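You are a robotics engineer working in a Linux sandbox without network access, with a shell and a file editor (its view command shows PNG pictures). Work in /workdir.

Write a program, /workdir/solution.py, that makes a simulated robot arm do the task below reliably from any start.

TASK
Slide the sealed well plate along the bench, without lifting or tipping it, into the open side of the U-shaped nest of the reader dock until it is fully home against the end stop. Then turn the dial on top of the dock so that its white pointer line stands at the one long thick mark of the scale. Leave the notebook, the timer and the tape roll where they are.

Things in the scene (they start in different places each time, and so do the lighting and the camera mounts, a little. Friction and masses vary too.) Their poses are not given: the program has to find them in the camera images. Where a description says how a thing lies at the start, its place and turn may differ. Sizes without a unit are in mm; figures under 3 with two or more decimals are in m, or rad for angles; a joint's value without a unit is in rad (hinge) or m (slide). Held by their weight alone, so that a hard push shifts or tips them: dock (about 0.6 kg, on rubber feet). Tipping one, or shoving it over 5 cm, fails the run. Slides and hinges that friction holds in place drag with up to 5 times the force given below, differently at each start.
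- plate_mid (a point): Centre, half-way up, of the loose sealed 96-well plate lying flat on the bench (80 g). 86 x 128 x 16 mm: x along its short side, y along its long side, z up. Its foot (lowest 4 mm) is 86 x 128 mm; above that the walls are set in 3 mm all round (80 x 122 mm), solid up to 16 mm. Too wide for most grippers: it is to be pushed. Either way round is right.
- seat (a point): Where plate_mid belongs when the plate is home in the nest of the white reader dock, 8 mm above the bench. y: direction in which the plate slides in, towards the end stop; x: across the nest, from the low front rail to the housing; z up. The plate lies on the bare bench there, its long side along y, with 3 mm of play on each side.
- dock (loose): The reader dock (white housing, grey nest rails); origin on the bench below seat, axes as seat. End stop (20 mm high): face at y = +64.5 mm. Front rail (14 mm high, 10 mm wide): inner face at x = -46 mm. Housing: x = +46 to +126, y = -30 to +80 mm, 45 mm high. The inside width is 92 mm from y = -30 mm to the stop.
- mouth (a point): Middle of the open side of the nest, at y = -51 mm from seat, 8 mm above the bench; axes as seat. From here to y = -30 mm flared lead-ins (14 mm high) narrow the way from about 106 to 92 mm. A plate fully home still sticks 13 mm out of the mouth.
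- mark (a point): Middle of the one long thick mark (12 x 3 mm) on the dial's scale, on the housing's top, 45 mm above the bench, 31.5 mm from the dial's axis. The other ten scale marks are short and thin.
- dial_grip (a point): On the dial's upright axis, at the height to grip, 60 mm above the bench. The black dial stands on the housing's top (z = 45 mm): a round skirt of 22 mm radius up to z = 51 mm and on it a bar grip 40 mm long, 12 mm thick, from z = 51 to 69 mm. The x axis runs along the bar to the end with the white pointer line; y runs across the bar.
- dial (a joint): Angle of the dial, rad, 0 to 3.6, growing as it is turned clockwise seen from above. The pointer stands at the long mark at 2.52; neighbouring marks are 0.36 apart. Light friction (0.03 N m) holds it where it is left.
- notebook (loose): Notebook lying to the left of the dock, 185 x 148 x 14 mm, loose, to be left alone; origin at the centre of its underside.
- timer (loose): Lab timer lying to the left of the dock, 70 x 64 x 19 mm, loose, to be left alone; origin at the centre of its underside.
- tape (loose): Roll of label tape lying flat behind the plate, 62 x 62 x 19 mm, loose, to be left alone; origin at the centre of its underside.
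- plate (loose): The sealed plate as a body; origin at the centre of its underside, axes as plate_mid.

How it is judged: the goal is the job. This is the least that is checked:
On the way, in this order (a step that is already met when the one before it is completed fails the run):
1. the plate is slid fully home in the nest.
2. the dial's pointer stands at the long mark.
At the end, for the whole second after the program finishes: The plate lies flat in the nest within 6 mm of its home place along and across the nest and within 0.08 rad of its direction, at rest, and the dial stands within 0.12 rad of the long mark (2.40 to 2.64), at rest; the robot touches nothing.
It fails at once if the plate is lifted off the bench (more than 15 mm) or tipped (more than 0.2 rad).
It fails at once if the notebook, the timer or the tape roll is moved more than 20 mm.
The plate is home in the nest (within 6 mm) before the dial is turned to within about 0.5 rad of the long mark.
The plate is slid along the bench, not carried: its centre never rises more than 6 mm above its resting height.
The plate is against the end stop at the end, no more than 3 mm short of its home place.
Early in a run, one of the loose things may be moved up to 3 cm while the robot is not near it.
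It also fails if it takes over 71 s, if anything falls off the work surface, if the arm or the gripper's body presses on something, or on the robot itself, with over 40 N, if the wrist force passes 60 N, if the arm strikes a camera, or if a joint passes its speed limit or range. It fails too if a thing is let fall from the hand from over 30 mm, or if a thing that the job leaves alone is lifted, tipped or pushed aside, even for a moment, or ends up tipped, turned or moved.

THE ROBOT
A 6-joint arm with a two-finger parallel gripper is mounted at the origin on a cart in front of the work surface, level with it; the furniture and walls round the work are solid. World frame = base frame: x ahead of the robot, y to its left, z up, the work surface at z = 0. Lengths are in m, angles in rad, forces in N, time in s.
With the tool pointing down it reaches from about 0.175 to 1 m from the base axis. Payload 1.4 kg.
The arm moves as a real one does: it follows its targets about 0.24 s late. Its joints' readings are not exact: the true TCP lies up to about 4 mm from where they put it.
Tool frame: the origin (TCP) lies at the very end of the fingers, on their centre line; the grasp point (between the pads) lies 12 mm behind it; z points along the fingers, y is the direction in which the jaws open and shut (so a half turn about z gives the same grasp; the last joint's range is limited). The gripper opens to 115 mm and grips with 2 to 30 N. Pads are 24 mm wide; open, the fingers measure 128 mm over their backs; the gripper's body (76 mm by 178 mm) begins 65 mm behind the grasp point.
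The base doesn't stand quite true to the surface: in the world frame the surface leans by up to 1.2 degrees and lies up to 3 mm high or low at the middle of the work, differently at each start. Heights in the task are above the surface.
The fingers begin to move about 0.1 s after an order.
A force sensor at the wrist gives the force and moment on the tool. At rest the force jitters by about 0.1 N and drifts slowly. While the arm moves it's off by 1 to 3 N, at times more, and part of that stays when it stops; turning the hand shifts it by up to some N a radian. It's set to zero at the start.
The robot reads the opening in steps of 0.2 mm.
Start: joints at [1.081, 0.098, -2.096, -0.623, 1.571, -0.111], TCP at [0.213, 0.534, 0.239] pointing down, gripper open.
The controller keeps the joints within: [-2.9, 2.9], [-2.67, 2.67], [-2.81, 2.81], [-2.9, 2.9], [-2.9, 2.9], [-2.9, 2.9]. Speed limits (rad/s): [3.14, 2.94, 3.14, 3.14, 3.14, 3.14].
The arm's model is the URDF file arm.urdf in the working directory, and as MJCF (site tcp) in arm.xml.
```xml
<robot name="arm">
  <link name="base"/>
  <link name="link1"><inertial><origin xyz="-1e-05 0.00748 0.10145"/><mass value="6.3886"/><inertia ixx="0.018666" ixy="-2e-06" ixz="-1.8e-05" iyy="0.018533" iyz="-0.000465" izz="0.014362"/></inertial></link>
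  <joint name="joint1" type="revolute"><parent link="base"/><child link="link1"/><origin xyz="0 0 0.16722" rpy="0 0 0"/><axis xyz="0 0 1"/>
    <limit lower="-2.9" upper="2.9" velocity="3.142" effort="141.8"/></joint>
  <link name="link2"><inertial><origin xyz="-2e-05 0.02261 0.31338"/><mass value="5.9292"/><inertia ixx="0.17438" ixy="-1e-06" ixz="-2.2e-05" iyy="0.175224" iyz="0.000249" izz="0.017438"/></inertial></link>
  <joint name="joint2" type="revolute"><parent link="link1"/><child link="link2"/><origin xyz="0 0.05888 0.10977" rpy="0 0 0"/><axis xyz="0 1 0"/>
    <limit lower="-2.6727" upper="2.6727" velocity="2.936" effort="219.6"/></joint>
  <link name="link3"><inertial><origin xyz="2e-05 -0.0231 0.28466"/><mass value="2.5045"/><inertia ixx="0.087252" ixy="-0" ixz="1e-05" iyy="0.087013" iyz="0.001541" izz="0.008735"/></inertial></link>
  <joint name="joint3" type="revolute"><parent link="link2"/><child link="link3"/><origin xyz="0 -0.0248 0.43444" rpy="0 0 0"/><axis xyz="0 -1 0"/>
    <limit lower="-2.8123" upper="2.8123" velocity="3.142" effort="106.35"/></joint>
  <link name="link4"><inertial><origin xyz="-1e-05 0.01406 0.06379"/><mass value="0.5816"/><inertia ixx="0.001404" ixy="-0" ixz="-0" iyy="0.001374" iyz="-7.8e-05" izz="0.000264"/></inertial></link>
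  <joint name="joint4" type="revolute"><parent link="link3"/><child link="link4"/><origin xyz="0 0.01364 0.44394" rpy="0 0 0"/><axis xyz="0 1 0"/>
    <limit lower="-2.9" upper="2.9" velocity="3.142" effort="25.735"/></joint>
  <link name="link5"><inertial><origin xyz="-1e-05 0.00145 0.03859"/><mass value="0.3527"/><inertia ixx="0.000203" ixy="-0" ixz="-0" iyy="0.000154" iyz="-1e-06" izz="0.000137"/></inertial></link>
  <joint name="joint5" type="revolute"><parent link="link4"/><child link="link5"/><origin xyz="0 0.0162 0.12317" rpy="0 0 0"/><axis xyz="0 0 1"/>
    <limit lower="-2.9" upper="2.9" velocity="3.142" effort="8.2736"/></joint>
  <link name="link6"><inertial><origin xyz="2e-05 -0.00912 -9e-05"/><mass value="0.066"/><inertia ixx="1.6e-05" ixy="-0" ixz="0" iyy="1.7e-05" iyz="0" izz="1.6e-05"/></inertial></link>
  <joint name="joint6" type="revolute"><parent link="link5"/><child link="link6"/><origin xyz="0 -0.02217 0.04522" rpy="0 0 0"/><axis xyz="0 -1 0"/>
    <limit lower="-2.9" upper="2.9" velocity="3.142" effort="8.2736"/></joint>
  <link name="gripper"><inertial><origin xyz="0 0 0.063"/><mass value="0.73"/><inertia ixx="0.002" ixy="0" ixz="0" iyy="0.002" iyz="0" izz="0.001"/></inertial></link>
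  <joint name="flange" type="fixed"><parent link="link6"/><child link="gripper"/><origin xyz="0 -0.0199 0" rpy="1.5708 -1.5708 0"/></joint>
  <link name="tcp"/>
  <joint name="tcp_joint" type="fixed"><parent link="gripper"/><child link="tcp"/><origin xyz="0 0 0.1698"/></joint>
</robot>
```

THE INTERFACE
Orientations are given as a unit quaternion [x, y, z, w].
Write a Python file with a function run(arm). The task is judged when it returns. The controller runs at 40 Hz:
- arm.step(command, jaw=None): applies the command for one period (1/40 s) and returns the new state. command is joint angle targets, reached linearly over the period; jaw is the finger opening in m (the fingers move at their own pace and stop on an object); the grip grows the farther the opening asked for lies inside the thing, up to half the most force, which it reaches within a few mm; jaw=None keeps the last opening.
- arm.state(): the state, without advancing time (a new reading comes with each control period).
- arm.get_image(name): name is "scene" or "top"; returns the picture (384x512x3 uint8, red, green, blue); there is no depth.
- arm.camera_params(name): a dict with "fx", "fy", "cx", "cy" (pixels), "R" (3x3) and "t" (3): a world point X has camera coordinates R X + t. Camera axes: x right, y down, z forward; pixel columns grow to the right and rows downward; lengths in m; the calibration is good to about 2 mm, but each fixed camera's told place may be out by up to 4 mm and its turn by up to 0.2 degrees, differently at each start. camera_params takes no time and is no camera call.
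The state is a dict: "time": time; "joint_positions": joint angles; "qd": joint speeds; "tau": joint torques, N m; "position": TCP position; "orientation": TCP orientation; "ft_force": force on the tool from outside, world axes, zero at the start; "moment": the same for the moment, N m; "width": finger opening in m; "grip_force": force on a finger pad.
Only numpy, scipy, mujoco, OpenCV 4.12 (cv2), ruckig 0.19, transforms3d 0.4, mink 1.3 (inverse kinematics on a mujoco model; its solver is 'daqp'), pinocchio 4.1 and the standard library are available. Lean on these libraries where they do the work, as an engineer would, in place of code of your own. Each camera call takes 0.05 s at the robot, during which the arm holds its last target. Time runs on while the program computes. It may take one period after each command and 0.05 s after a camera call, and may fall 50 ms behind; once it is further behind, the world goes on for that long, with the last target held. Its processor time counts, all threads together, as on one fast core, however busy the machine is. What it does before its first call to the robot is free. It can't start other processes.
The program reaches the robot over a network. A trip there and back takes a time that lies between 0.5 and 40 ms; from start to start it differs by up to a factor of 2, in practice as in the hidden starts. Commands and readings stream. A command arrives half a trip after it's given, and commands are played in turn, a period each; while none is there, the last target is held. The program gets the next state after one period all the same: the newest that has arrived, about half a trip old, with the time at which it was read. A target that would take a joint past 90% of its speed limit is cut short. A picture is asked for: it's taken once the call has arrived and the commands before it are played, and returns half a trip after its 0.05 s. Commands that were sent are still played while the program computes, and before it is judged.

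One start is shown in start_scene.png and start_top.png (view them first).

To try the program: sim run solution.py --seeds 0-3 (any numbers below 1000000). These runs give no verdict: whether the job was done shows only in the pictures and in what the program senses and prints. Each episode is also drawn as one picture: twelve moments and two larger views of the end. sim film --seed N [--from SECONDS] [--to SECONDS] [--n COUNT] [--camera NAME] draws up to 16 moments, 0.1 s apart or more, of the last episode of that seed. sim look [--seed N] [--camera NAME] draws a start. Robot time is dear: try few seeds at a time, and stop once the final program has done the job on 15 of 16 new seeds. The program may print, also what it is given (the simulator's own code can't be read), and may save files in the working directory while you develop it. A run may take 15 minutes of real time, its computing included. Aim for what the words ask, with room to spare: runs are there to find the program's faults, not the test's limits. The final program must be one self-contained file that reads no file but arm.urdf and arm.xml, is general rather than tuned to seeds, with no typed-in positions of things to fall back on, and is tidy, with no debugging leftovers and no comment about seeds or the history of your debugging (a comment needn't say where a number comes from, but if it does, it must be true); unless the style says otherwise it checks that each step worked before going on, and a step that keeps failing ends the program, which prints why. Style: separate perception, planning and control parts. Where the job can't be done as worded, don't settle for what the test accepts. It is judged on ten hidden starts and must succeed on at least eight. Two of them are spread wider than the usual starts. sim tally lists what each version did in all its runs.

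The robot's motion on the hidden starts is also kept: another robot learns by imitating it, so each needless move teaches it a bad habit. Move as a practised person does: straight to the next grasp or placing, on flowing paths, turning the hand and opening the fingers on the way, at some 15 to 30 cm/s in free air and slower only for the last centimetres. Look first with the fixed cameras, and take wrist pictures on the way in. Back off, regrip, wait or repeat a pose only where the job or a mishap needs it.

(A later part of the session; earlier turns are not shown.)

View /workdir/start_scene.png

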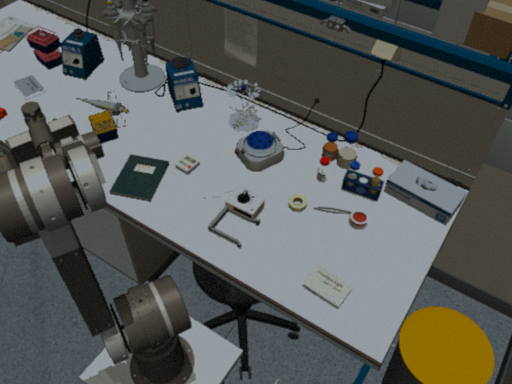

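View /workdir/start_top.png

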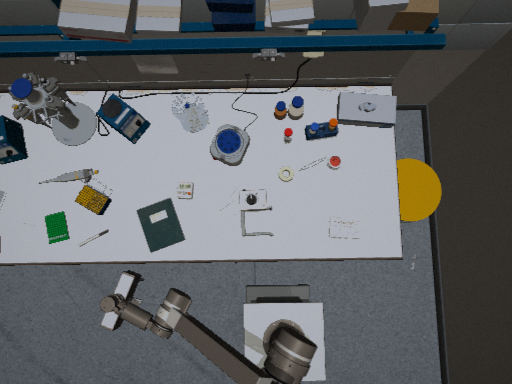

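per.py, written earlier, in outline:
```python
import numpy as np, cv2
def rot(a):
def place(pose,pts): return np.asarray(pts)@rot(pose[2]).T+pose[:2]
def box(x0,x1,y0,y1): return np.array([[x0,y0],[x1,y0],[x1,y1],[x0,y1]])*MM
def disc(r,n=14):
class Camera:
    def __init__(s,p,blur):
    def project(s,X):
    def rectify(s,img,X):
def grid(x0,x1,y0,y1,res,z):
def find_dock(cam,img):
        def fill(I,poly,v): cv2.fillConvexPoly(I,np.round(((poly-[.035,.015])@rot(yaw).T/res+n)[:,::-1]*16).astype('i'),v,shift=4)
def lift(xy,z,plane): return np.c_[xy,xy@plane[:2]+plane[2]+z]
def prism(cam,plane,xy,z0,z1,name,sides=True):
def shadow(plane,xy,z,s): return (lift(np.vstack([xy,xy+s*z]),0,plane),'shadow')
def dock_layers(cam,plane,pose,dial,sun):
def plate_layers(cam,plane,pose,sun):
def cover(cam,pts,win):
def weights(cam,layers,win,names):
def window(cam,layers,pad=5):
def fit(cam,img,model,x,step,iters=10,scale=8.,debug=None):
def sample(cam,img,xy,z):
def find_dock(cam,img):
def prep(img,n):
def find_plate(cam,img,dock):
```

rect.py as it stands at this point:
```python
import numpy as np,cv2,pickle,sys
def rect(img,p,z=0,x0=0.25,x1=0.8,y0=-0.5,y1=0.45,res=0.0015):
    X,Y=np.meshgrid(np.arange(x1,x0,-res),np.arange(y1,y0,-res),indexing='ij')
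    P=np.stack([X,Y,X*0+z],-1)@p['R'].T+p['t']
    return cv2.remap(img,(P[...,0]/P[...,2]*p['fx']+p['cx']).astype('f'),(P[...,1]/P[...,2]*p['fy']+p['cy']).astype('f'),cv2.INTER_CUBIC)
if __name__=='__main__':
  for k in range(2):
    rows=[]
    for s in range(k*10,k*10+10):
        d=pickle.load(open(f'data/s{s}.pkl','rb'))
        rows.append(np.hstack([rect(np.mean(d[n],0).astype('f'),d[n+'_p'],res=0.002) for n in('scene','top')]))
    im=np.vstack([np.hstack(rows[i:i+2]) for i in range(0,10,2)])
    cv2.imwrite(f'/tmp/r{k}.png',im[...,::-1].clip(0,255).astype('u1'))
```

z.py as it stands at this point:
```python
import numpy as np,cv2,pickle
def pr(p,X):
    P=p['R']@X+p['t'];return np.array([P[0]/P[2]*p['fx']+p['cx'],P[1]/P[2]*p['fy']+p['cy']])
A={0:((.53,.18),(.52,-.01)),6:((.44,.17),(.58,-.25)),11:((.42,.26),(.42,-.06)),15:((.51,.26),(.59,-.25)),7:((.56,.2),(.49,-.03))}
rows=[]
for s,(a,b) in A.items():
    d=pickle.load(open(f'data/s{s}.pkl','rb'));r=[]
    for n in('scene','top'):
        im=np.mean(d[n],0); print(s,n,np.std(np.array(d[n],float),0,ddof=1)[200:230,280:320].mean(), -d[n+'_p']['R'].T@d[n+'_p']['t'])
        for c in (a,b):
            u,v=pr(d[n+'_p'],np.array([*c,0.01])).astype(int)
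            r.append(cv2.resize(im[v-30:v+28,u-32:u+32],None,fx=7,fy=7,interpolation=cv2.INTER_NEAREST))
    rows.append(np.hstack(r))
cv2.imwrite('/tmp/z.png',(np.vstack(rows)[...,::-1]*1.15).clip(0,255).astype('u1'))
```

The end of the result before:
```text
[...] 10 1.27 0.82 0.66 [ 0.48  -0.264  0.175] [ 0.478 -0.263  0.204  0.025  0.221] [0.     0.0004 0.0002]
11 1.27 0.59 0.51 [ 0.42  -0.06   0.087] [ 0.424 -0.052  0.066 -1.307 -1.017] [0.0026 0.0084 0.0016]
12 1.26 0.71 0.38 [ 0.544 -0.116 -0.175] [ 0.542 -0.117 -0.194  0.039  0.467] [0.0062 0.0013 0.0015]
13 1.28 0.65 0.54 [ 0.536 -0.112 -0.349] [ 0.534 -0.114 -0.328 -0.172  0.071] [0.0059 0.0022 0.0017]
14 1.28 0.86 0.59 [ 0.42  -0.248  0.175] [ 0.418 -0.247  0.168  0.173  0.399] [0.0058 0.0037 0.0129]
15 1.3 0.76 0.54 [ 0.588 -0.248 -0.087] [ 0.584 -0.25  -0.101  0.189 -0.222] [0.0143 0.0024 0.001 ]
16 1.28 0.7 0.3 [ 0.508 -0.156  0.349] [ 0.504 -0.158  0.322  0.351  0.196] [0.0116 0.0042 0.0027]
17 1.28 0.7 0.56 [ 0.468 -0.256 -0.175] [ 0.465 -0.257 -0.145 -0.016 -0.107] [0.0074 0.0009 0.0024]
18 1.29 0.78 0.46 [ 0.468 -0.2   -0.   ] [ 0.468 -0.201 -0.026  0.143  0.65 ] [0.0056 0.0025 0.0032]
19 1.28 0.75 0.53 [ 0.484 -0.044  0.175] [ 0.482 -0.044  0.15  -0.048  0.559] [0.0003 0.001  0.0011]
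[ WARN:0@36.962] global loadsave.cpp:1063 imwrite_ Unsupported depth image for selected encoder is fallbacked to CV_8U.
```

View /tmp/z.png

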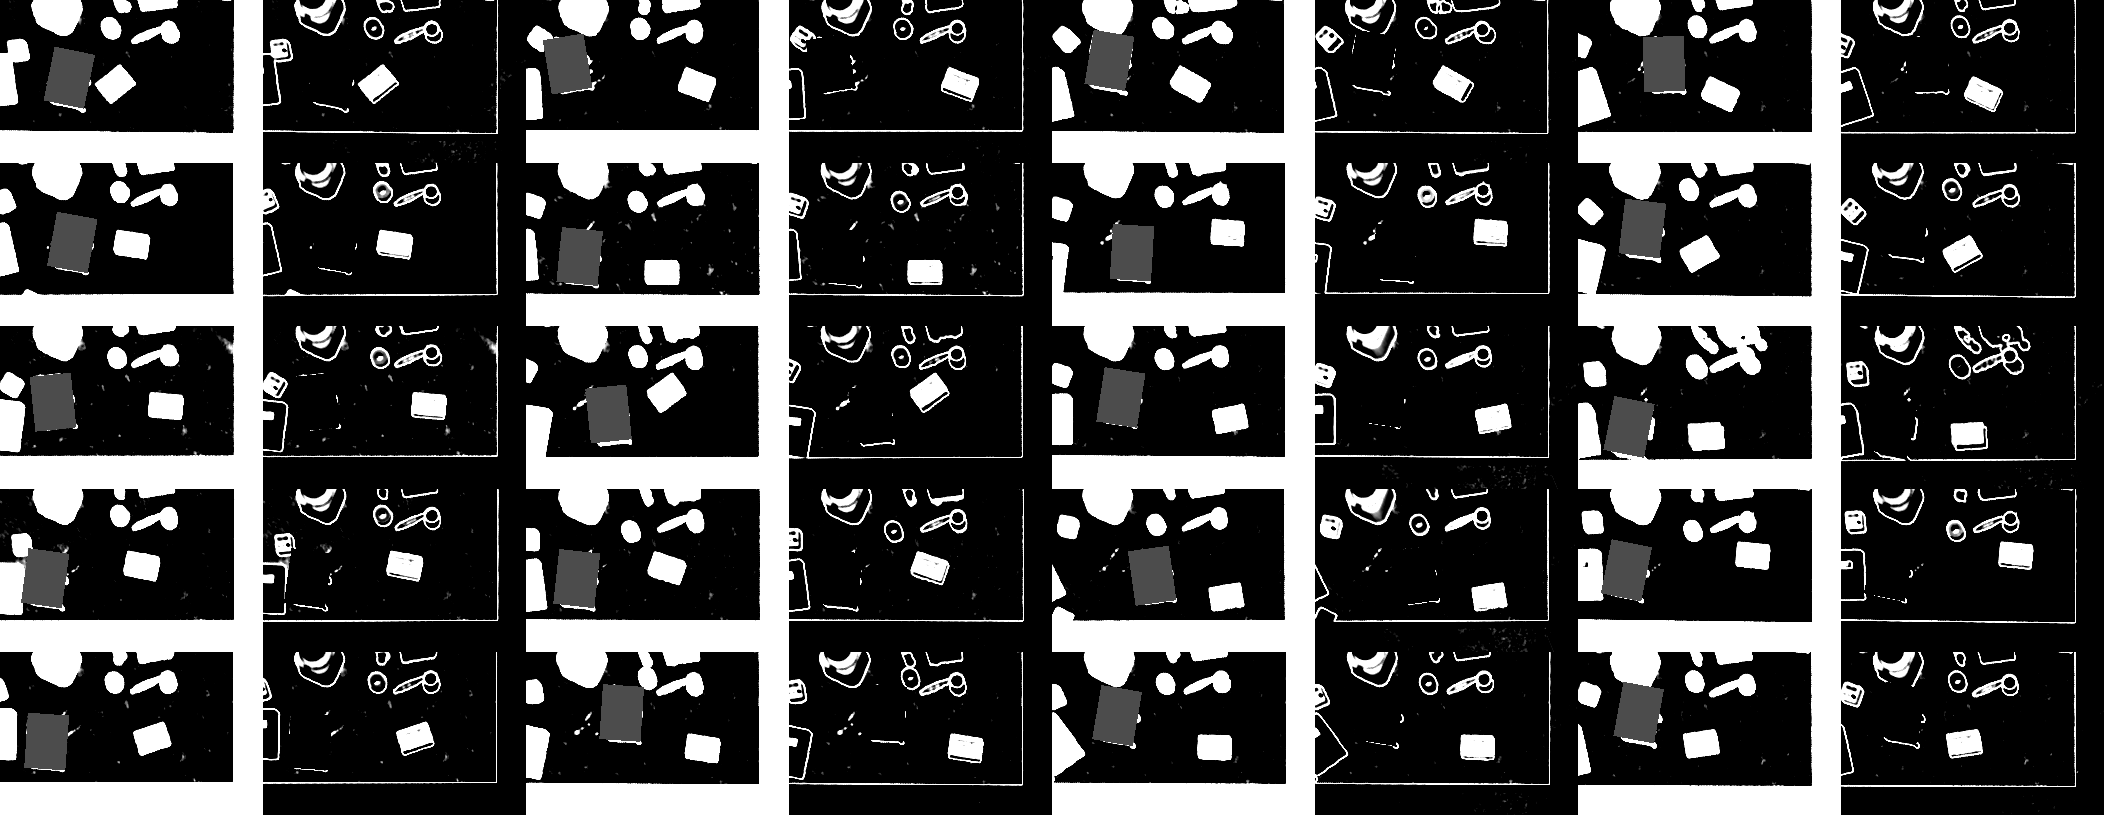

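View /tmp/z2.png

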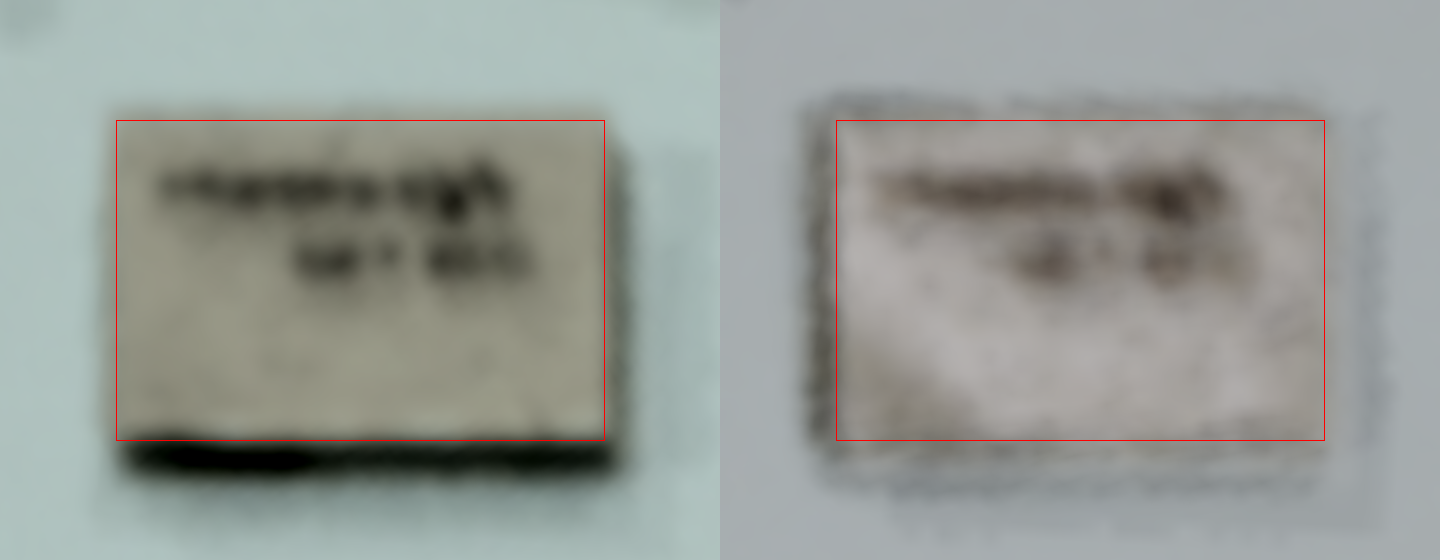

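```bash
cd /workdir; cat >> per.py <<'E'
PG=dict(w=42.5,l=63.5,h=16.,a=23.,b=4.5,c=0.)
def plate_layers(cam,plane,pose,sun):
    w,l,h=PG['w'],PG['l'],PG['h']*MM
    W=place(pose,box(-w,w,-l,l)); a,b,c=PG['a'],PG['b'],PG['c']
    return [shadow(plane,W,h,sun)]+prism(cam,plane,W,0,h,'plate')+[(lift(place(pose,t),h,plane),'writing') for t in(box(a-3,a+3,-37+c,50+c),box(b-3,b+3,-42+c,17+c))]
def edge(cam,img,a,b,inward):
    n=60; along=np.linspace(a,b,n); off=np.arange(-.06,.06,.001)
    v=sample(cam,img.mean(2),along[:,None]+off[None,:,None]*np.array(inward),0.)
    ref=np.median(v[:,-25:],1); dark=v<.6*ref[:,None]
    i=len(off)-1-np.argmax(dark[:,::-1],1); i=np.minimum(i,len(off)-2); k=np.arange(n)
    o=off[i]+.001*(.6*ref-v[k,i])/np.maximum(v[k,i+1]-v[k,i],1e-3)
    t=np.linspace(0,1,n); p=np.array([0,np.median(o)])
    for tol in(.012,.005,.003):
        g=np.abs(o-np.polyval(p,t))<tol; p=np.polyfit(t[g],o[g],1)
    return np.polyval(p,[0,1]),np.std((o-np.polyval(p,t))[g]),g.mean()
E
cat > t5.py <<'E'
from per import *
import pickle,time
D,PL=pickle.load(open('both.pkl','rb'));E=[];GG=[]
for s in range(20):
    d=pickle.load(open(f'data/s{s}.pkl','rb'))
    cams={'scene':Camera(d['scene_p'],.65),'top':Camera(d['top_p'],.6)}
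    im={n:prep(d[n][0],n) for n in cams};pl=np.zeros(3)
    par=lambda n,p:(np.array(p)-cams[n].centre[:2])/cams[n].centre[2]
    zz={};ee=[]
    for nm,a,b,ax in(('f',(.32,-.4),(.32,.3),0),('r',(.38,-.49),(.85,-.49),1)):
        e={n:edge(cams[n],im[n],a,b,np.eye(2)[ax]) for n in cams}
        zz[nm]=[(e['scene'][0][i]-e['top'][0][i])/(par('scene',p)-par('top',p))[ax] for i,p in enumerate((a,b))];ee+=[round(e[n][1]*1e3,1) for n in cams]
    sy=(zz['f'][1]-zz['f'][0])/.7; sx=(zz['r'][1]-zz['r'][0])/.47
    pl=np.array([sx,sy,-sx*.5]);o={};dk={}
    for n in cams:
        c=cams[n];dk[n]=fit(c,im[n],lambda x:dock_layers(c,pl,x[:3],x[3],x[4:6]),np.r_[D[s][n][:3],D[s]['top'][3:]],[2e-4,2e-4,.002,.02,.01,.01])[0]
    c=cams['scene']
    R=[fit(c,im['scene'],lambda x:plate_layers(c,pl,x[:3],x[3:5]),np.r_[PL[s][:3]+[dx,dy,0],D[s]['top'][4:]],[2e-4,2e-4,.002,.01,.01],scale=4) for dx in(-.005,.005) for dy in(-.004,.004)]
    x=min(R,key=lambda r:r[1])[0]
    c=cams['top'];xt=fit(c,im['top'],lambda x:plate_layers(c,pl,x[:3],x[3:5]),np.r_[x[:3]+dk['top'][:3]-dk['scene'][:3],D[s]['top'][4:]],[2e-4,2e-4,.002,.01,.01],scale=4)[0]
    E.append((x[:3]-xt[:3])-(dk['scene']-dk['top'])[:3])
    print(s,np.degrees([sx,sy]).round(2),np.array(ee),x.round(3),(np.ptp([r[0][:3] for r in R],axis=0)*1e3).round(1),(E[-1]*1e3).round(1),((dk['scene']-dk['top'])[:3]*1e3).round(1))
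    c=cams['scene'];g0=dict(PG)
    def m(x): PG.update(zip(g0,x[5:]));return plate_layers(c,pl,x[:3],x[3:5])
    GG.append(fit(c,im['scene'],m,np.r_[x,list(g0.values())],[2e-4,2e-4,.002,.01,.01]+[.2]*6,scale=4)[0][5:]);PG.update(g0)
print(np.mean(E,0),np.std(E,0),np.median(GG,0),np.std(GG,0))
E
export OMP_NUM_THREADS=1; python t5.py
```

```text
0 [-0.26  0.86] [0.2 0.3 0.2 0.9] [ 0.515 -0.01   0.685  0.023 -0.51 ] [0.2 0.4 1.5] [ 1.   0.6 14.3] [ -4.3   1.5 -13. ]
1 [-0.64  0.  ] [0.2 0.3 0.3 0.9] [ 0.513 -0.236 -0.351 -0.117  0.195] [10.4  1.4  7.8] [0.1 0.4 5.8] [ 4.8 -3.2 -5.2]
2 [0.33 0.82] [0.2 0.3 0.3 1. ] [ 0.516 -0.097 -0.518 -0.101 -0.484] [4.8 7.9 4.3] [  0.   -1.8 -11.3] [-6.5  3.6 -6.8]
3 [0.96 0.21] [0.2 0.5 0.2 0.9] [ 0.475 -0.118 -0.432  0.68   0.317] [6.3 1.5 1.6] [2.2 1.5 9.7] [-1.9  1.6 -4. ]
4 [ 0.51 -0.91] [0.2 0.3 0.3 1. ] [ 0.525 -0.076 -0.156  0.717  0.354] [0.1 0.1 0.9] [ 2.4 -1.5 10.5] [  2.3   3.1 -12.9]
5 [0.89 0.58] [0.3 0.5 0.2 1. ] [ 0.415 -0.094  0.01   0.618  0.325] [0.2 0.  2.7] [ 3.7 -0.6 18.2] [-0.1  0.8 -8.7]
6 [-0.98  0.25] [0.2 0.4 0.2 0.5] [ 0.575 -0.254 -0.058 -0.158  0.003] [11.5  3.   1.9] [-1.2  1.6  5.4] [ 2.9  6.4 -9.9]
7 [0.4  1.31] [0.3 0.4 0.2 1. ] [ 0.489 -0.034  0.521  0.771  0.347] [0.3 0.5 1.8] [0.8 2.9 1.9] [-7.1 -1.8 -7.2]
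8 [-0.07 -0.29] [0.2 0.3 0.2 1.1] [ 0.53  -0.213 -0.091  0.713  0.234] [0.  0.1 0.9] [ 2.4 -0.6 -4.6] [ 7.1  0.6 -3.4]
9 [-0.08 -0.43] [0.3 0.3 0.2 1.1] [ 0.586 -0.112  0.629 -0.245 -0.022] [13.3  6.3  5.7] [-2.6 -0.1  2.1] [-4.9  4.8 -6.5]
10 [-0.54  0.6 ] [0.2 0.3 0.3 1.1] [ 0.481 -0.263  0.21   0.677  0.149] [0.4 0.3 7.1] [ 2.7  1.1 10. ] [  3.4   2.2 -11.9]
11 [ 0.39 -0.51] [1.1 0.8 0.3 0.7] [ 0.416 -0.056  0.068 -0.621 -0.638] [10.7  4.7  6.1] [0.7 0.5 6.4] [-1.7 -1.4 -3.9]
12 [ 1.39 -0.84] [0.2 0.3 0.2 1.2] [ 0.541 -0.117 -0.195  0.709  0.304] [0.4 1.6 0.6] [ 1.4 -0.5  4.3] [  1.   -3.4 -11.9]
13 [-0.6   0.29] [0.2 0.4 0.3 0.6] [ 0.536 -0.112 -0.32  -0.307  0.172] [1.1 2.4 0.6] [2.  0.5 3.5] [-2.3  1.8 -8.4]
14 [ 0.21 -0.24] [0.2 0.3 0.3 0.9] [ 0.418 -0.248  0.168  0.64   0.159] [0.4 0.2 4.3] [2.4 3.2 5.9] [ 2.   0.5 -3.9]
15 [-0.31  1.37] [0.2 0.4 0.5 0.9] [ 0.59  -0.249 -0.083  0.655  0.232] [ 9.7  2.3 17.3] [-2.4  3.2 -0.4] [-1.  -5.9 -9.4]
16 [-0.33 -0.26] [0.2 0.2 0.1 1.2] [ 0.505 -0.159  0.322  0.165 -0.03 ] [0.1 0.4 0.5] [0.5 2.7 6.6] [  5.7   9.  -11.2]
17 [1.12 0.56] [0.2 0.3 0.3 1. ] [ 0.468 -0.256 -0.136  0.419  0.348] [0.6 2.7 0.9] [ 1.6 -0.2  4.7] [ 2.   1.3 -5.4]
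18 [0.38 0.57] [0.2 0.4 0.2 1. ] [ 0.471 -0.199 -0.019  0.663  0.262] [0.1 1.2 1.6] [ 2.   0.6 13. ] [  1.   -6.5 -10.2]
19 [0.95 0.57] [0.2 0.3 0.2 1.4] [ 0.485 -0.043  0.156  0.66   0.39 ] [0.  0.3 1.7] [3.8 1.8 0.4] [-12.   -7.2  -9.2]
[0.00117009 0.00077102 0.00531146] [0.00170814 0.00144516 0.00647347] [40.36252867 62.4437023  16.78383119 22.25883435  4.61042783 -0.28361199] [0.75256857 1.04522586 3.29312093 0.93801579 0.89834943 0.9872309 ]
```

```bash
cd /workdir; mkdir -p src; cat > src/a_head.py <<'E'
"""Push the well plate into the reader dock's nest, then set the dock's dial.

Perception  fits small rendered models of the dock and the plate to the two fixed cameras.
Planning    finds pushes along which the plate stays seated on the two fingertips.
Control     streams smooth hand paths and ends contact moves on the wrist force.

A planar pose is (x, y, yaw). A hand pose is (x, y, height above the bench, yaw of the jaw axis).
"""
import os
from dataclasses import dataclass

import cv2
import mujoco
import numpy as np
from scipy.interpolate import BSpline
from scipy.ndimage import map_coordinates
from scipy.optimize import least_squares
from scipy.spatial.transform import Rotation

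cv2.setNumThreads(1)

MM = 1e-3
DT = 1 / 40


class TaskError(Exception):
    """A step has failed for good; the message says why."""


# ------------------------------------------------------------------ geometry

def rot(angle):
    c, s = np.cos(angle), np.sin(angle)
    return np.array([[c, -s], [s, c]])


def wrap(angle, period=2 * np.pi):
    return (angle + period / 2) % period - period / 2


def place(pose, points):
    """Points given in the frame of a pose, in world coordinates."""
    return np.asarray(points) @ rot(pose[2]).T + pose[:2]


def place_along(poses, points):
    """place() for a whole row of poses."""
    c, s = np.cos(poses[:, 2:]), np.sin(poses[:, 2:])
    x, y = np.asarray(points).T
    return np.stack([c * x - s * y, s * x + c * y], -1) + poses[:, None, :2]


def local(pose, points):
    """World points in the frame of a pose."""
    return (np.asarray(points) - pose[:2]) @ rot(pose[2])


def plate_in_dock(plate, dock):
    return np.r_[local(dock, plate[:2]), wrap(plate[2] - dock[2], np.pi)]


def box(x0, x1, y0, y1):
    """Rectangle given in mm, as counter-clockwise corners in m."""
    return np.array([[x0, y0], [x1, y0], [x1, y1], [x0, y1]]) * MM


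def disc(radius, corners=12):
    angle = np.arange(corners) * 2 * np.pi / corners
    return np.c_[np.cos(angle), np.sin(angle)] * radius * MM


class Grid:
    """A raster over the bench: rows along x, columns along y."""

    def __init__(self, res, low=(0.2, -0.6), high=(0.9, 0.55)):
        self.res, self.low = res, np.array(low)
        axes = [np.arange(a, b, res) for a, b in zip(low, high)]
        self.xy = np.stack(np.meshgrid(*axes, indexing="ij"), -1)

    def mask(self, polygons):
        image = np.zeros(self.xy.shape[:2], np.uint8)
        for polygon in polygons:
            cells = np.round((polygon - self.low)[:, ::-1] / self.res * 16).astype(np.int32)
            cv2.fillConvexPoly(image, cells, 1, shift=4)
        return image > 0

    def read(self, image, points):
        cells = np.moveaxis((points - self.low) / self.res, -1, 0)
        return map_coordinates(image, cells, order=1, mode="nearest")


# Dock parts in the dock's frame: from the task text, the rest measured in the camera pictures.
HOUSING = box(46, 126, -30, 80)
END_STOP = box(-56, 46, 64.5, 76)
FRONT_RAIL = box(-56, -46, -30, 64.5)
BACK_LEAD_IN = np.array([[53, -51], [63, -48], [56, -28], [46, -30]]) * MM
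FRONT_LEAD_IN = (BACK_LEAD_IN * [-1, 1])[[1, 0, 3, 2]]
DOCK_OUTLINE = box(-63, 126, -51, 80)
MOUTH_Y = -0.051
DIAL_AXIS = np.array([0.086, 0.030])
MARK_BEARING = -0.71            # direction of the long mark from the dial's axis
MARK_ANGLE, DIAL_RANGE = 2.52, 3.6

PLATE_FOOT = np.array([0.043, 0.064])   # half sizes
PLATE_WALL = np.array([0.040, 0.061])
PAD_HALF_WIDTH = 0.012
FINGER_THICKNESS = 0.0065
CORNERS = np.array([[-1, -1], [1, -1], [1, 1], [-1, 1]])

E
cat > src/c_plan.py <<'E'

# ------------------------------------------------------------------ planning

FINGER_FRICTION = 0.5           # a cautious guess for fingertip on plate
SAFE_GRIP_USE = 0.6             # share of the friction cone and of the finger span a plan may use
ENTRY_Y = MOUTH_Y - PLATE_FOOT[1] - 0.008   # from here on the plate runs straight along the nest
SET_DOWN_GAP = 0.014            # between fingers and plate wall when the hand comes down


@dataclass
class Push:
    """Two spread fingertips drive one wall of the plate.

    face counts quarter turns: 0 pushes along the plate's +y, 1 along its -x, -1 along its +x.
    path holds poses of the plate's centre, turned so that +y is the pushing direction.
    """
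    face: int
    path: np.ndarray

    def half_size(self, size):
        return size[::-1] if self.face % 2 else size

    @property
    def jaw(self):
        return 0.080 if self.face % 2 else 0.054

    @property
    def standoff(self):
        """From the plate's centre back to the TCP."""
        return self.half_size(PLATE_WALL)[1] + PAD_HALF_WIDTH

    @property
    def end(self):
        """The plate's pose after the push."""
        return self.path[-1] - [0, 0, self.face * np.pi / 2]

    def hand(self, poses, height, gap=0.0):
        """Hand poses that go with these poses of the push's path."""
        xy = place_along(poses, [[0, -self.standoff - gap]])[:, 0]
        return np.c_[xy, np.full(len(xy), height), poses[:, 2]]

    def grip_use(self, drift, bend):
        """How near the plate is to slipping along, or pivoting off, the fingers (1 = at the limit).

        The bench's friction is summed for a load borne at the corners and for an even load.
        """
        support = np.array([1, 0.577])[:, None, None] * CORNERS * self.half_size(PLATE_FOOT)
        x, y = support[..., :1], support[..., 1:]
        vx, vy = drift - bend * y, 1 + bend * x
        speed = np.hypot(vx, vy) + 1e-6
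        fx, fy = (vx / speed).sum(1), np.maximum((vy / speed).sum(1), 0.1)
        moment = ((x * vy - y * vx) / speed).sum(1)
        line_of_push = (moment - self.half_size(PLATE_WALL)[1] * fx) / fy
        span = self.jaw / 2 + FINGER_THICKNESS
        return np.r_[line_of_push.ravel() / span, (fx / fy).ravel() / FINGER_FRICTION]


class PushPlanner:
    """Plans the fewest pushes that bring the plate squarely in front of the nest's mouth."""

    SEQUENCES = ([(0,)], [(1, 0), (-1, 0)], [(1, -1, 0), (-1, 1, 0), (2, 1, 0), (2, -1, 0)])
    SAMPLES = 13
    KNOTS = np.maximum(0, 1 - np.abs(np.linspace(0, 2, SAMPLES)[:, None] - np.arange(3)))
    RIM = np.vstack([CORNERS, [[0, 1], [0, -1]], [[x, y] for x in (-1, 1) for y in (-0.4, 0.4)]])

    def __init__(self, dock, grid, clutter):
        self.dock, self.grid = dock, grid
        self.goal = np.r_[place(dock, [0, ENTRY_Y]), dock[2]]
        free = (~clutter).astype(np.uint8)
        self.room = grid.res * (cv2.distanceTransform(free, cv2.DIST_L2, 5)
                                - cv2.distanceTransform(1 - free, cv2.DIST_L2, 5))

    def plan(self, plate):
        turn = wrap(plate[2] - self.dock[2], np.pi)
        turns = [turn] if abs(turn) < 1.2 else [turn, turn - np.sign(turn) * np.pi]
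        starts = [np.r_[plate[:2], self.dock[2] + t] for t in turns]
        tried = []
        for sequences in self.SEQUENCES:
            tried += [self._solve(start, faces) for start in starts for faces in sequences
                      if self._promising(start, faces)]
            sound = [t for t in tried if t[0] < 1]
            if sound:
                return min(sound, key=lambda t: t[1])[2]
        fault, _, pushes = min(tried, key=lambda t: t[0])
        if fault > 3:
            raise TaskError("no clear way to push the plate to the nest")
        return pushes

    def _promising(self, start, faces):
        """Skips a lone side push that leads well away from the nest's axis."""
        return len(faces) != 2 or faces[0] * local(self.dock, start[:2])[0] > -0.06

    def _roll_out(self, start, faces, params):
        pushes, use = [], []
        for face, p in zip(faces, params.reshape(-1, 7)):
            length, drift, bend = 0.1 * p[0], 0.2 * self.KNOTS @ p[1:4], 5 * self.KNOTS @ p[4:]
            step = length / (self.SAMPLES - 1)
            yaw = start[2] + face * np.pi / 2 + np.r_[0, np.cumsum(bend[1:] + bend[:-1]) * step / 2]
            heading = (drift + 1j) * np.exp(1j * yaw)
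            way = np.r_[0, np.cumsum(heading[1:] + heading[:-1]) * step / 2]
            pushes.append(Push(face, np.c_[start[0] + way.real, start[1] + way.imag, yaw]))
            use.append(pushes[-1].grip_use(drift[::3], bend[::3]))
            start = pushes[-1].end
        return pushes, np.concatenate(use)

    def _crowding(self, push):
        """How far plate and fingers come inside their margins to the dock and to other things."""
        reach = push.jaw / 2 + FINGER_THICKNESS
        back = push.standoff + PAD_HALF_WIDTH
        rim = self.RIM[:, ::-1] if push.face % 2 else self.RIM
        moving = np.vstack([rim * push.half_size(PLATE_FOOT), [[-reach, -back], [reach, -back]]])
        landing = [[side * reach, -back - SET_DOWN_GAP + y] for side in (-1, 1) for y in (0, 0.024)]
        points = np.vstack([place_along(push.path[1:], moving).reshape(-1, 2),
                            place(push.path[0], landing)])
        low, high = DOCK_OUTLINE[0], DOCK_OUTLINE[2]
        inside = local(self.dock, points)
        to_dock = np.maximum(low - inside, inside - high).max(1)
        dock_margin = np.r_[np.full(len(points) - 4, 0.006), np.full(4, 0.012)]
        return np.maximum(0, np.maximum(dock_margin - to_dock, 0.018 - self.grid.read(self.room, points)))

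    def _solve(self, start, faces):
        def terms(params):
            pushes, use = self._roll_out(start, faces, params)
            miss = (pushes[-1].end - self.goal) / [0.0005, 0.0005, 0.005]
            overuse = np.maximum(np.abs(use) - SAFE_GRIP_USE, 0) / 0.08
            crowding = np.concatenate([self._crowding(push) for push in pushes]) / 0.004
            return pushes, np.r_[miss, overuse, crowding], np.r_[0.15 * use, 0.1 * params[::7]]

        offset = local(self.dock, start[:2])
        guess = np.zeros((len(faces), 7))
        guess[:, 0] = 10 * max(abs(offset[0]), 0.04)
        guess[-1, 0] = 10 * max(ENTRY_Y - offset[1], 0.02)
        low = np.tile([0.02] + [-np.inf] * 6, len(faces))
        result = least_squares(lambda p: np.concatenate(terms(p)[1:]), guess.ravel(),
                               bounds=(low, np.inf), ftol=0.01, max_nfev=25)
        pushes, faults, _ = terms(result.x)
        return np.abs(faults).max(), result.cost, pushes

E
cat src/a_head.py src/c_plan.py > pl.py
cat > t6.py <<'E'
from pl import *
import pickle,time
D,PL=pickle.load(open('both.pkl','rb'));g=Grid(.004);ims=[]
rng=np.random.default_rng(0)
cases=[(D[s]['top'][:3],PL[s][:3]) for s in range(20)]
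while len(cases)<80:
    d=np.array([rng.uniform(.38,.58),rng.uniform(0,.28),rng.uniform(-.3,.3)]);p=np.array([rng.uniform(.39,.61),rng.uniform(-.3,0),rng.uniform(-.9,.9)])
    if local(d,place(p,CORNERS*PLATE_FOOT))[:,1].max()<-.065 and place(d,[0,ENTRY_Y-.06])[0]>.38: cases.append((d,p))
for s,(d,p) in enumerate(cases):
    cl=(g.xy[...,0]<.315)|(g.xy[...,1]<-.49)|(np.linalg.norm(g.xy-[.71,-.01],axis=2)<.035)
    t=time.time();P=PushPlanner(d,g,cl)
    o=P._solve;L=[]
    def f(a,b): r=o(a,b);L.append((b,round(float(r[0]),1)));return r
    P._solve=f
    try: R=P.plan(p)
    except TaskError: R=[]
    print(s,plate_in_dock(p,d).round(2),round(time.time()-t,2),L,[r.face for r in R])
    im=np.full((220,330,3),255,'u1');px=lambda q:np.round(np.c_[(.36-q[:,1])*420,(.78-q[:,0])*420]).astype('i')
    for q in(HOUSING,END_STOP,FRONT_RAIL,BACK_LEAD_IN,FRONT_LEAD_IN): cv2.fillPoly(im,[px(place(d,q))],(90,90,90))
    for r in R:
        for q in r.path[::3]: cv2.polylines(im,[px(place(q,CORNERS*r.half_size(PLATE_FOOT)))],1,(255,0,0) if r.face else (0,150,0))
        cv2.polylines(im,[px(r.hand(r.path,0)[:,:2])],0,(0,0,255),2)
    cv2.putText(im,str(s),(5,20),0,.6,(0,0,0));ims.append(im)
cv2.imwrite('/tmp/z.png',np.vstack([np.hstack(ims[i:i+5]) for i in range(0,35,5)]))
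E
export OMP_NUM_THREADS=1; python t6.py
```

View /tmp/z.png

```text
0 [ 0.06 -0.16  0.88] 0.2 [((0,), 9.0), ((1, 0), 0.0)] [1, 0]
1 [-0.11 -0.47 -0.52] 0.02 [((0,), 0.0)] [0]
2 [ 0.02 -0.29 -0.34] 0.08 [((0,), 0.0)] [0]
3 [-0.07 -0.19 -0.47] 0.16 [((0,), 5.4), ((-1, 0), 0.0)] [-1, 0]
4 [ 0.09 -0.21  0.03] 0.15 [((0,), 14.0), ((1, 0), 0.0)] [1, 0]
5 [ 0.02 -0.31  0.1 ] 0.03 [((0,), 0.0)] [0]
6 [ 0.16 -0.35 -0.  ] 0.15 [((0,), 2.3), ((1, 0), 0.0)] [1, 0]
7 [-0.02 -0.21  0.63] 0.58 [((0,), 19.3), ((1, 0), 2.5), ((-1, 0), 0.0)] [-1, 0]
8 [-0.01 -0.42 -0.19] 0.03 [((0,), 0.0)] [0]
9 [ 0.12 -0.21  0.53] 0.12 [((0,), 8.6), ((1, 0), 0.0)] [1, 0]
10 [ 0.03 -0.42  0.36] 0.02 [((0,), 0.0)] [0]
11 [ 0.09 -0.27  0.26] 1.34 [((0,), 4.4), ((1, 0), 4.3), ((1, -1, 0), 4.4), ((-1, 1, 0), 4.0), ((2, 1, 0), 4.3), ((2, -1, 0), 4.4)] []
12 [ 0.15 -0.35 -0.06] 0.12 [((0,), 2.2), ((1, 0), 0.0)] [1, 0]
13 [ 0.13 -0.33 -0.22] 0.13 [((0,), 4.9), ((1, 0), 0.0)] [1, 0]
14 [-0.08 -0.25  0.03] 0.07 [((0,), 5.2), ((-1, 0), 0.0)] [-1, 0]
15 [ 0.21 -0.46  0.1 ] 0.04 [((0,), 0.0)] [0]
16 [ 0.09 -0.39  0.39] 0.02 [((0,), 0.0)] [0]
17 [-0.07 -0.3  -0.08] 0.02 [((0,), 0.0)] [0]
18 [-0.01 -0.38  0.14] 0.02 [((0,), 0.0)] [0]
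19 [-0.03 -0.24  0.33] 0.29 [((0,), 6.6), ((1, 0), 0.2), ((-1, 0), 0.0)] [-1, 0]
20 [-0.07 -0.16  1.02] 1.04 [((0,), 99.0), ((-1, 0), 7.3), ((1, -1, 0), 8.0), ((-1, 1, 0), 7.3), ((2, 1, 0), 8.0), ((2, -1, 0), 8.0)] []
21 [ 0.09 -0.26 -0.92] 0.13 [((0,), 18.6), ((1, 0), 0.4)] [1, 0]
22 [ 0.04 -0.21  0.55] 0.02 [((0,), 0.0)] [0]
23 [ 0.04 -0.22 -0.03] 1.33 [((0,), 2.8), ((1, 0), 1.6), ((-1, 0), 2.6), ((1, -1, 0), 1.6), ((-1, 1, 0), 2.1), ((2, 1, 0), 0.0), ((2, -1, 0), 0.0)] [2, 1, 0]
24 [ 0.08 -0.24 -0.12] 0.17 [((0,), 10.2), ((1, 0), 0.0)] [1, 0]
25 [-0.11 -0.36 -0.58] 0.02 [((0,), 0.0)] [0]
26 [ 0.11 -0.32  0.29] 0.02 [((0,), 0.0)] [0]
27 [-0.   -0.27 -0.97] 0.35 [((0,), 11.0), ((1, 0), 0.3), ((-1, 0), 0.0)] [1, 0]
28 [ 0.13 -0.27 -0.78] 0.13 [((0,), 14.7), ((1, 0), 0.0)] [1, 0]
29 [ 0.12 -0.24  0.56] 0.12 [((0,), 2.4), ((1, 0), 0.0)] [1, 0]
30 [ 0.02 -0.37  0.85] 1.28 [((0,), 4.6), ((1, 0), 5.0), ((-1, 0), 1.3), ((1, -1, 0), 1.7), ((-1, 1, 0), 1.3), ((2, 1, 0), 2.4), ((2, -1, 0), 2.4)] [-1, 0]
31 [ 0.02 -0.38  0.89] 0.06 [((0,), 0.8)] [0]
32 [-0.11 -0.26  0.36] 0.11 [((0,), 13.8), ((-1, 0), 0.0)] [-1, 0]
33 [ 0.07 -0.48  0.29] 0.02 [((0,), 0.0)] [0]
34 [ 0.09 -0.26  1.11] 0.06 [((0,), 0.1)] [0]
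35 [ 0.06 -0.45 -0.72] 0.04 [((0,), 0.0)] [0]
36 [ 0.03 -0.43  0.92] 0.04 [((0,), 0.0)] [0]
37 [-0.01 -0.29 -0.94] 1.46 [((0,), 8.8), ((1, 0), 8.7), ((-1, 0), 5.9), ((1, -1, 0), 6.3), ((-1, 1, 0), 5.9), ((2, 1, 0), 9.4), ((2, -1, 0), 6.3)] []
38 [-0.17 -0.15 -1.04] 2.06 [((0,), 16.1), ((-1, 0), 3.4), ((1, -1, 0), 4.0), ((-1, 1, 0), 3.4), ((2, 1, 0), 10.2), ((2, -1, 0), 4.0)] []
39 [-0.03 -0.35 -0.74] 0.05 [((0,), 0.0)] [0]
40 [-0.06 -0.21  0.32] 0.28 [((0,), 16.9), ((1, 0), 7.2), ((-1, 0), 0.0)] [-1, 0]
41 [-0.03 -0.22  0.35] 0.31 [((0,), 12.5), ((1, 0), 3.0), ((-1, 0), 0.0)] [-1, 0]
42 [-0.06 -0.15 -0.67] 0.27 [((0,), 15.0), ((1, 0), 15.7), ((-1, 0), 0.0)] [-1, 0]
43 [ 0.22 -0.38  0.87] 0.03 [((0,), 0.0)] [0]
44 [-0.21 -0.18 -0.35] 1.4 [((0,), 26.1), ((-1, 0), 2.5), ((1, -1, 0), 3.2), ((-1, 1, 0), 2.5), ((2, 1, 0), 0.0), ((2, -1, 0), 0.8)] [2, 1, 0]
45 [-0.1  -0.48  0.49] 0.04 [((0,), 0.0)] [0]
46 [ 0.08 -0.34 -0.48] 0.1 [((0,), 4.1), ((1, 0), 0.0)] [1, 0]
47 [ 0.02 -0.25  0.35] 0.02 [((0,), 0.0)] [0]
48 [ 0.02 -0.15 -0.38] 0.36 [((0,), 24.7), ((1, 0), 0.0), ((-1, 0), 3.4)] [1, 0]
49 [ 0.04 -0.5   0.01] 0.02 [((0,), 0.0)] [0]
50 [-0.06 -0.32  0.2 ] 0.04 [((0,), 0.6)] [0]
51 [-0.12 -0.28 -0.44] 0.04 [((0,), 0.0)] [0]
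52 [-0.17 -0.28  0.16] 1.5 [((0,), 10.9), ((-1, 0), 3.7), ((1, -1, 0), 5.2), ((-1, 1, 0), 3.7), ((2, 1, 0), 0.0), ((2, -1, 0), 0.0)] [2, -1, 0]
53 [-0.03 -0.15 -0.92] 0.36 [((0,), 18.9), ((1, 0), 14.2), ((-1, 0), 0.2)] [-1, 0]
54 [ 0.09 -0.2  -0.83] 0.27 [((0,), 26.3), ((1, 0), 0.0)] [1, 0]
55 [-0.05 -0.23  0.39] 0.3 [((0,), 14.5), ((1, 0), 2.7), ((-1, 0), 0.0)] [-1, 0]
56 [ 0.02 -0.33  0.  ] 0.02 [((0,), 0.0)] [0]
57 [ 0.17 -0.41 -0.05] 0.03 [((0,), 0.0)] [0]
58 [-0.09 -0.26 -0.74] 0.02 [((0,), 0.0)] [0]
59 [-0.11 -0.27 -0.67] 0.02 [((0,), 0.0)] [0]
60 [-0.04 -0.29 -0.92] 0.37 [((0,), 3.4), ((1, 0), 5.7), ((-1, 0), 0.0)] [-1, 0]
61 [ 0.08 -0.28  1.08] 0.14 [((0,), 1.4), ((1, 0), 0.0)] [1, 0]
62 [-0.02 -0.27  0.17] 0.03 [((0,), 0.0)] [0]
63 [-0.09 -0.33  0.26] 0.13 [((0,), 2.5), ((-1, 0), 0.0)] [-1, 0]
64 [-0.08 -0.19 -0.06] 1.06 [((0,), 15.6), ((-1, 0), 1.8), ((1, -1, 0), 2.3), ((-1, 1, 0), 1.8), ((2, 1, 0), 0.1), ((2, -1, 0), 3.1)] [2, 1, 0]
65 [ 0.19 -0.22  0.81] 0.11 [((0,), 6.3), ((1, 0), 0.0)] [1, 0]
66 [ 0.07 -0.29  0.86] 0.03 [((0,), 0.0)] [0]
67 [-0.16 -0.45 -0.49] 0.02 [((0,), 0.0)] [0]
68 [-0.12 -0.2  -0.45] 0.1 [((0,), 12.7), ((-1, 0), 0.5)] [-1, 0]
69 [ 0.07 -0.27 -0.78] 0.13 [((0,), 12.8), ((1, 0), 0.0)] [1, 0]
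70 [ 0.07 -0.27 -0.11] 0.09 [((0,), 4.1), ((1, 0), 0.0)] [1, 0]
71 [-0.18 -0.31  0.68] 1.47 [((0,), 12.1), ((-1, 0), 7.1), ((1, -1, 0), 7.5), ((-1, 1, 0), 7.1), ((2, 1, 0), 6.9), ((2, -1, 0), 6.9)] []
72 [ 0.05 -0.45  0.55] 0.03 [((0,), 0.0)] [0]
73 [-0.14 -0.4   0.07] 0.03 [((0,), 0.0)] [0]
74 [-0.14 -0.38  0.1 ] 0.04 [((0,), 0.0)] [0]
75 [ 0.14 -0.31 -0.6 ] 0.14 [((0,), 10.1), ((1, 0), 0.0)] [1, 0]
76 [-0.09 -0.44 -0.85] 0.06 [((0,), 0.0)] [0]
77 [-0.14 -0.19 -0.47] 0.09 [((0,), 17.7), ((-1, 0), 0.4)] [-1, 0]
78 [ 0.08 -0.49 -0.35] 0.03 [((0,), 0.0)] [0]
79 [-0.01 -0.14 -0.33] 1.41 [((0,), 9.2), ((1, 0), 5.8), ((-1, 0), 2.4), ((1, -1, 0), 0.2), ((-1, 1, 0), 0.0), ((2, 1, 0), 5.7), ((2, -1, 0), 5.7)] [-1, 1, 0]
```

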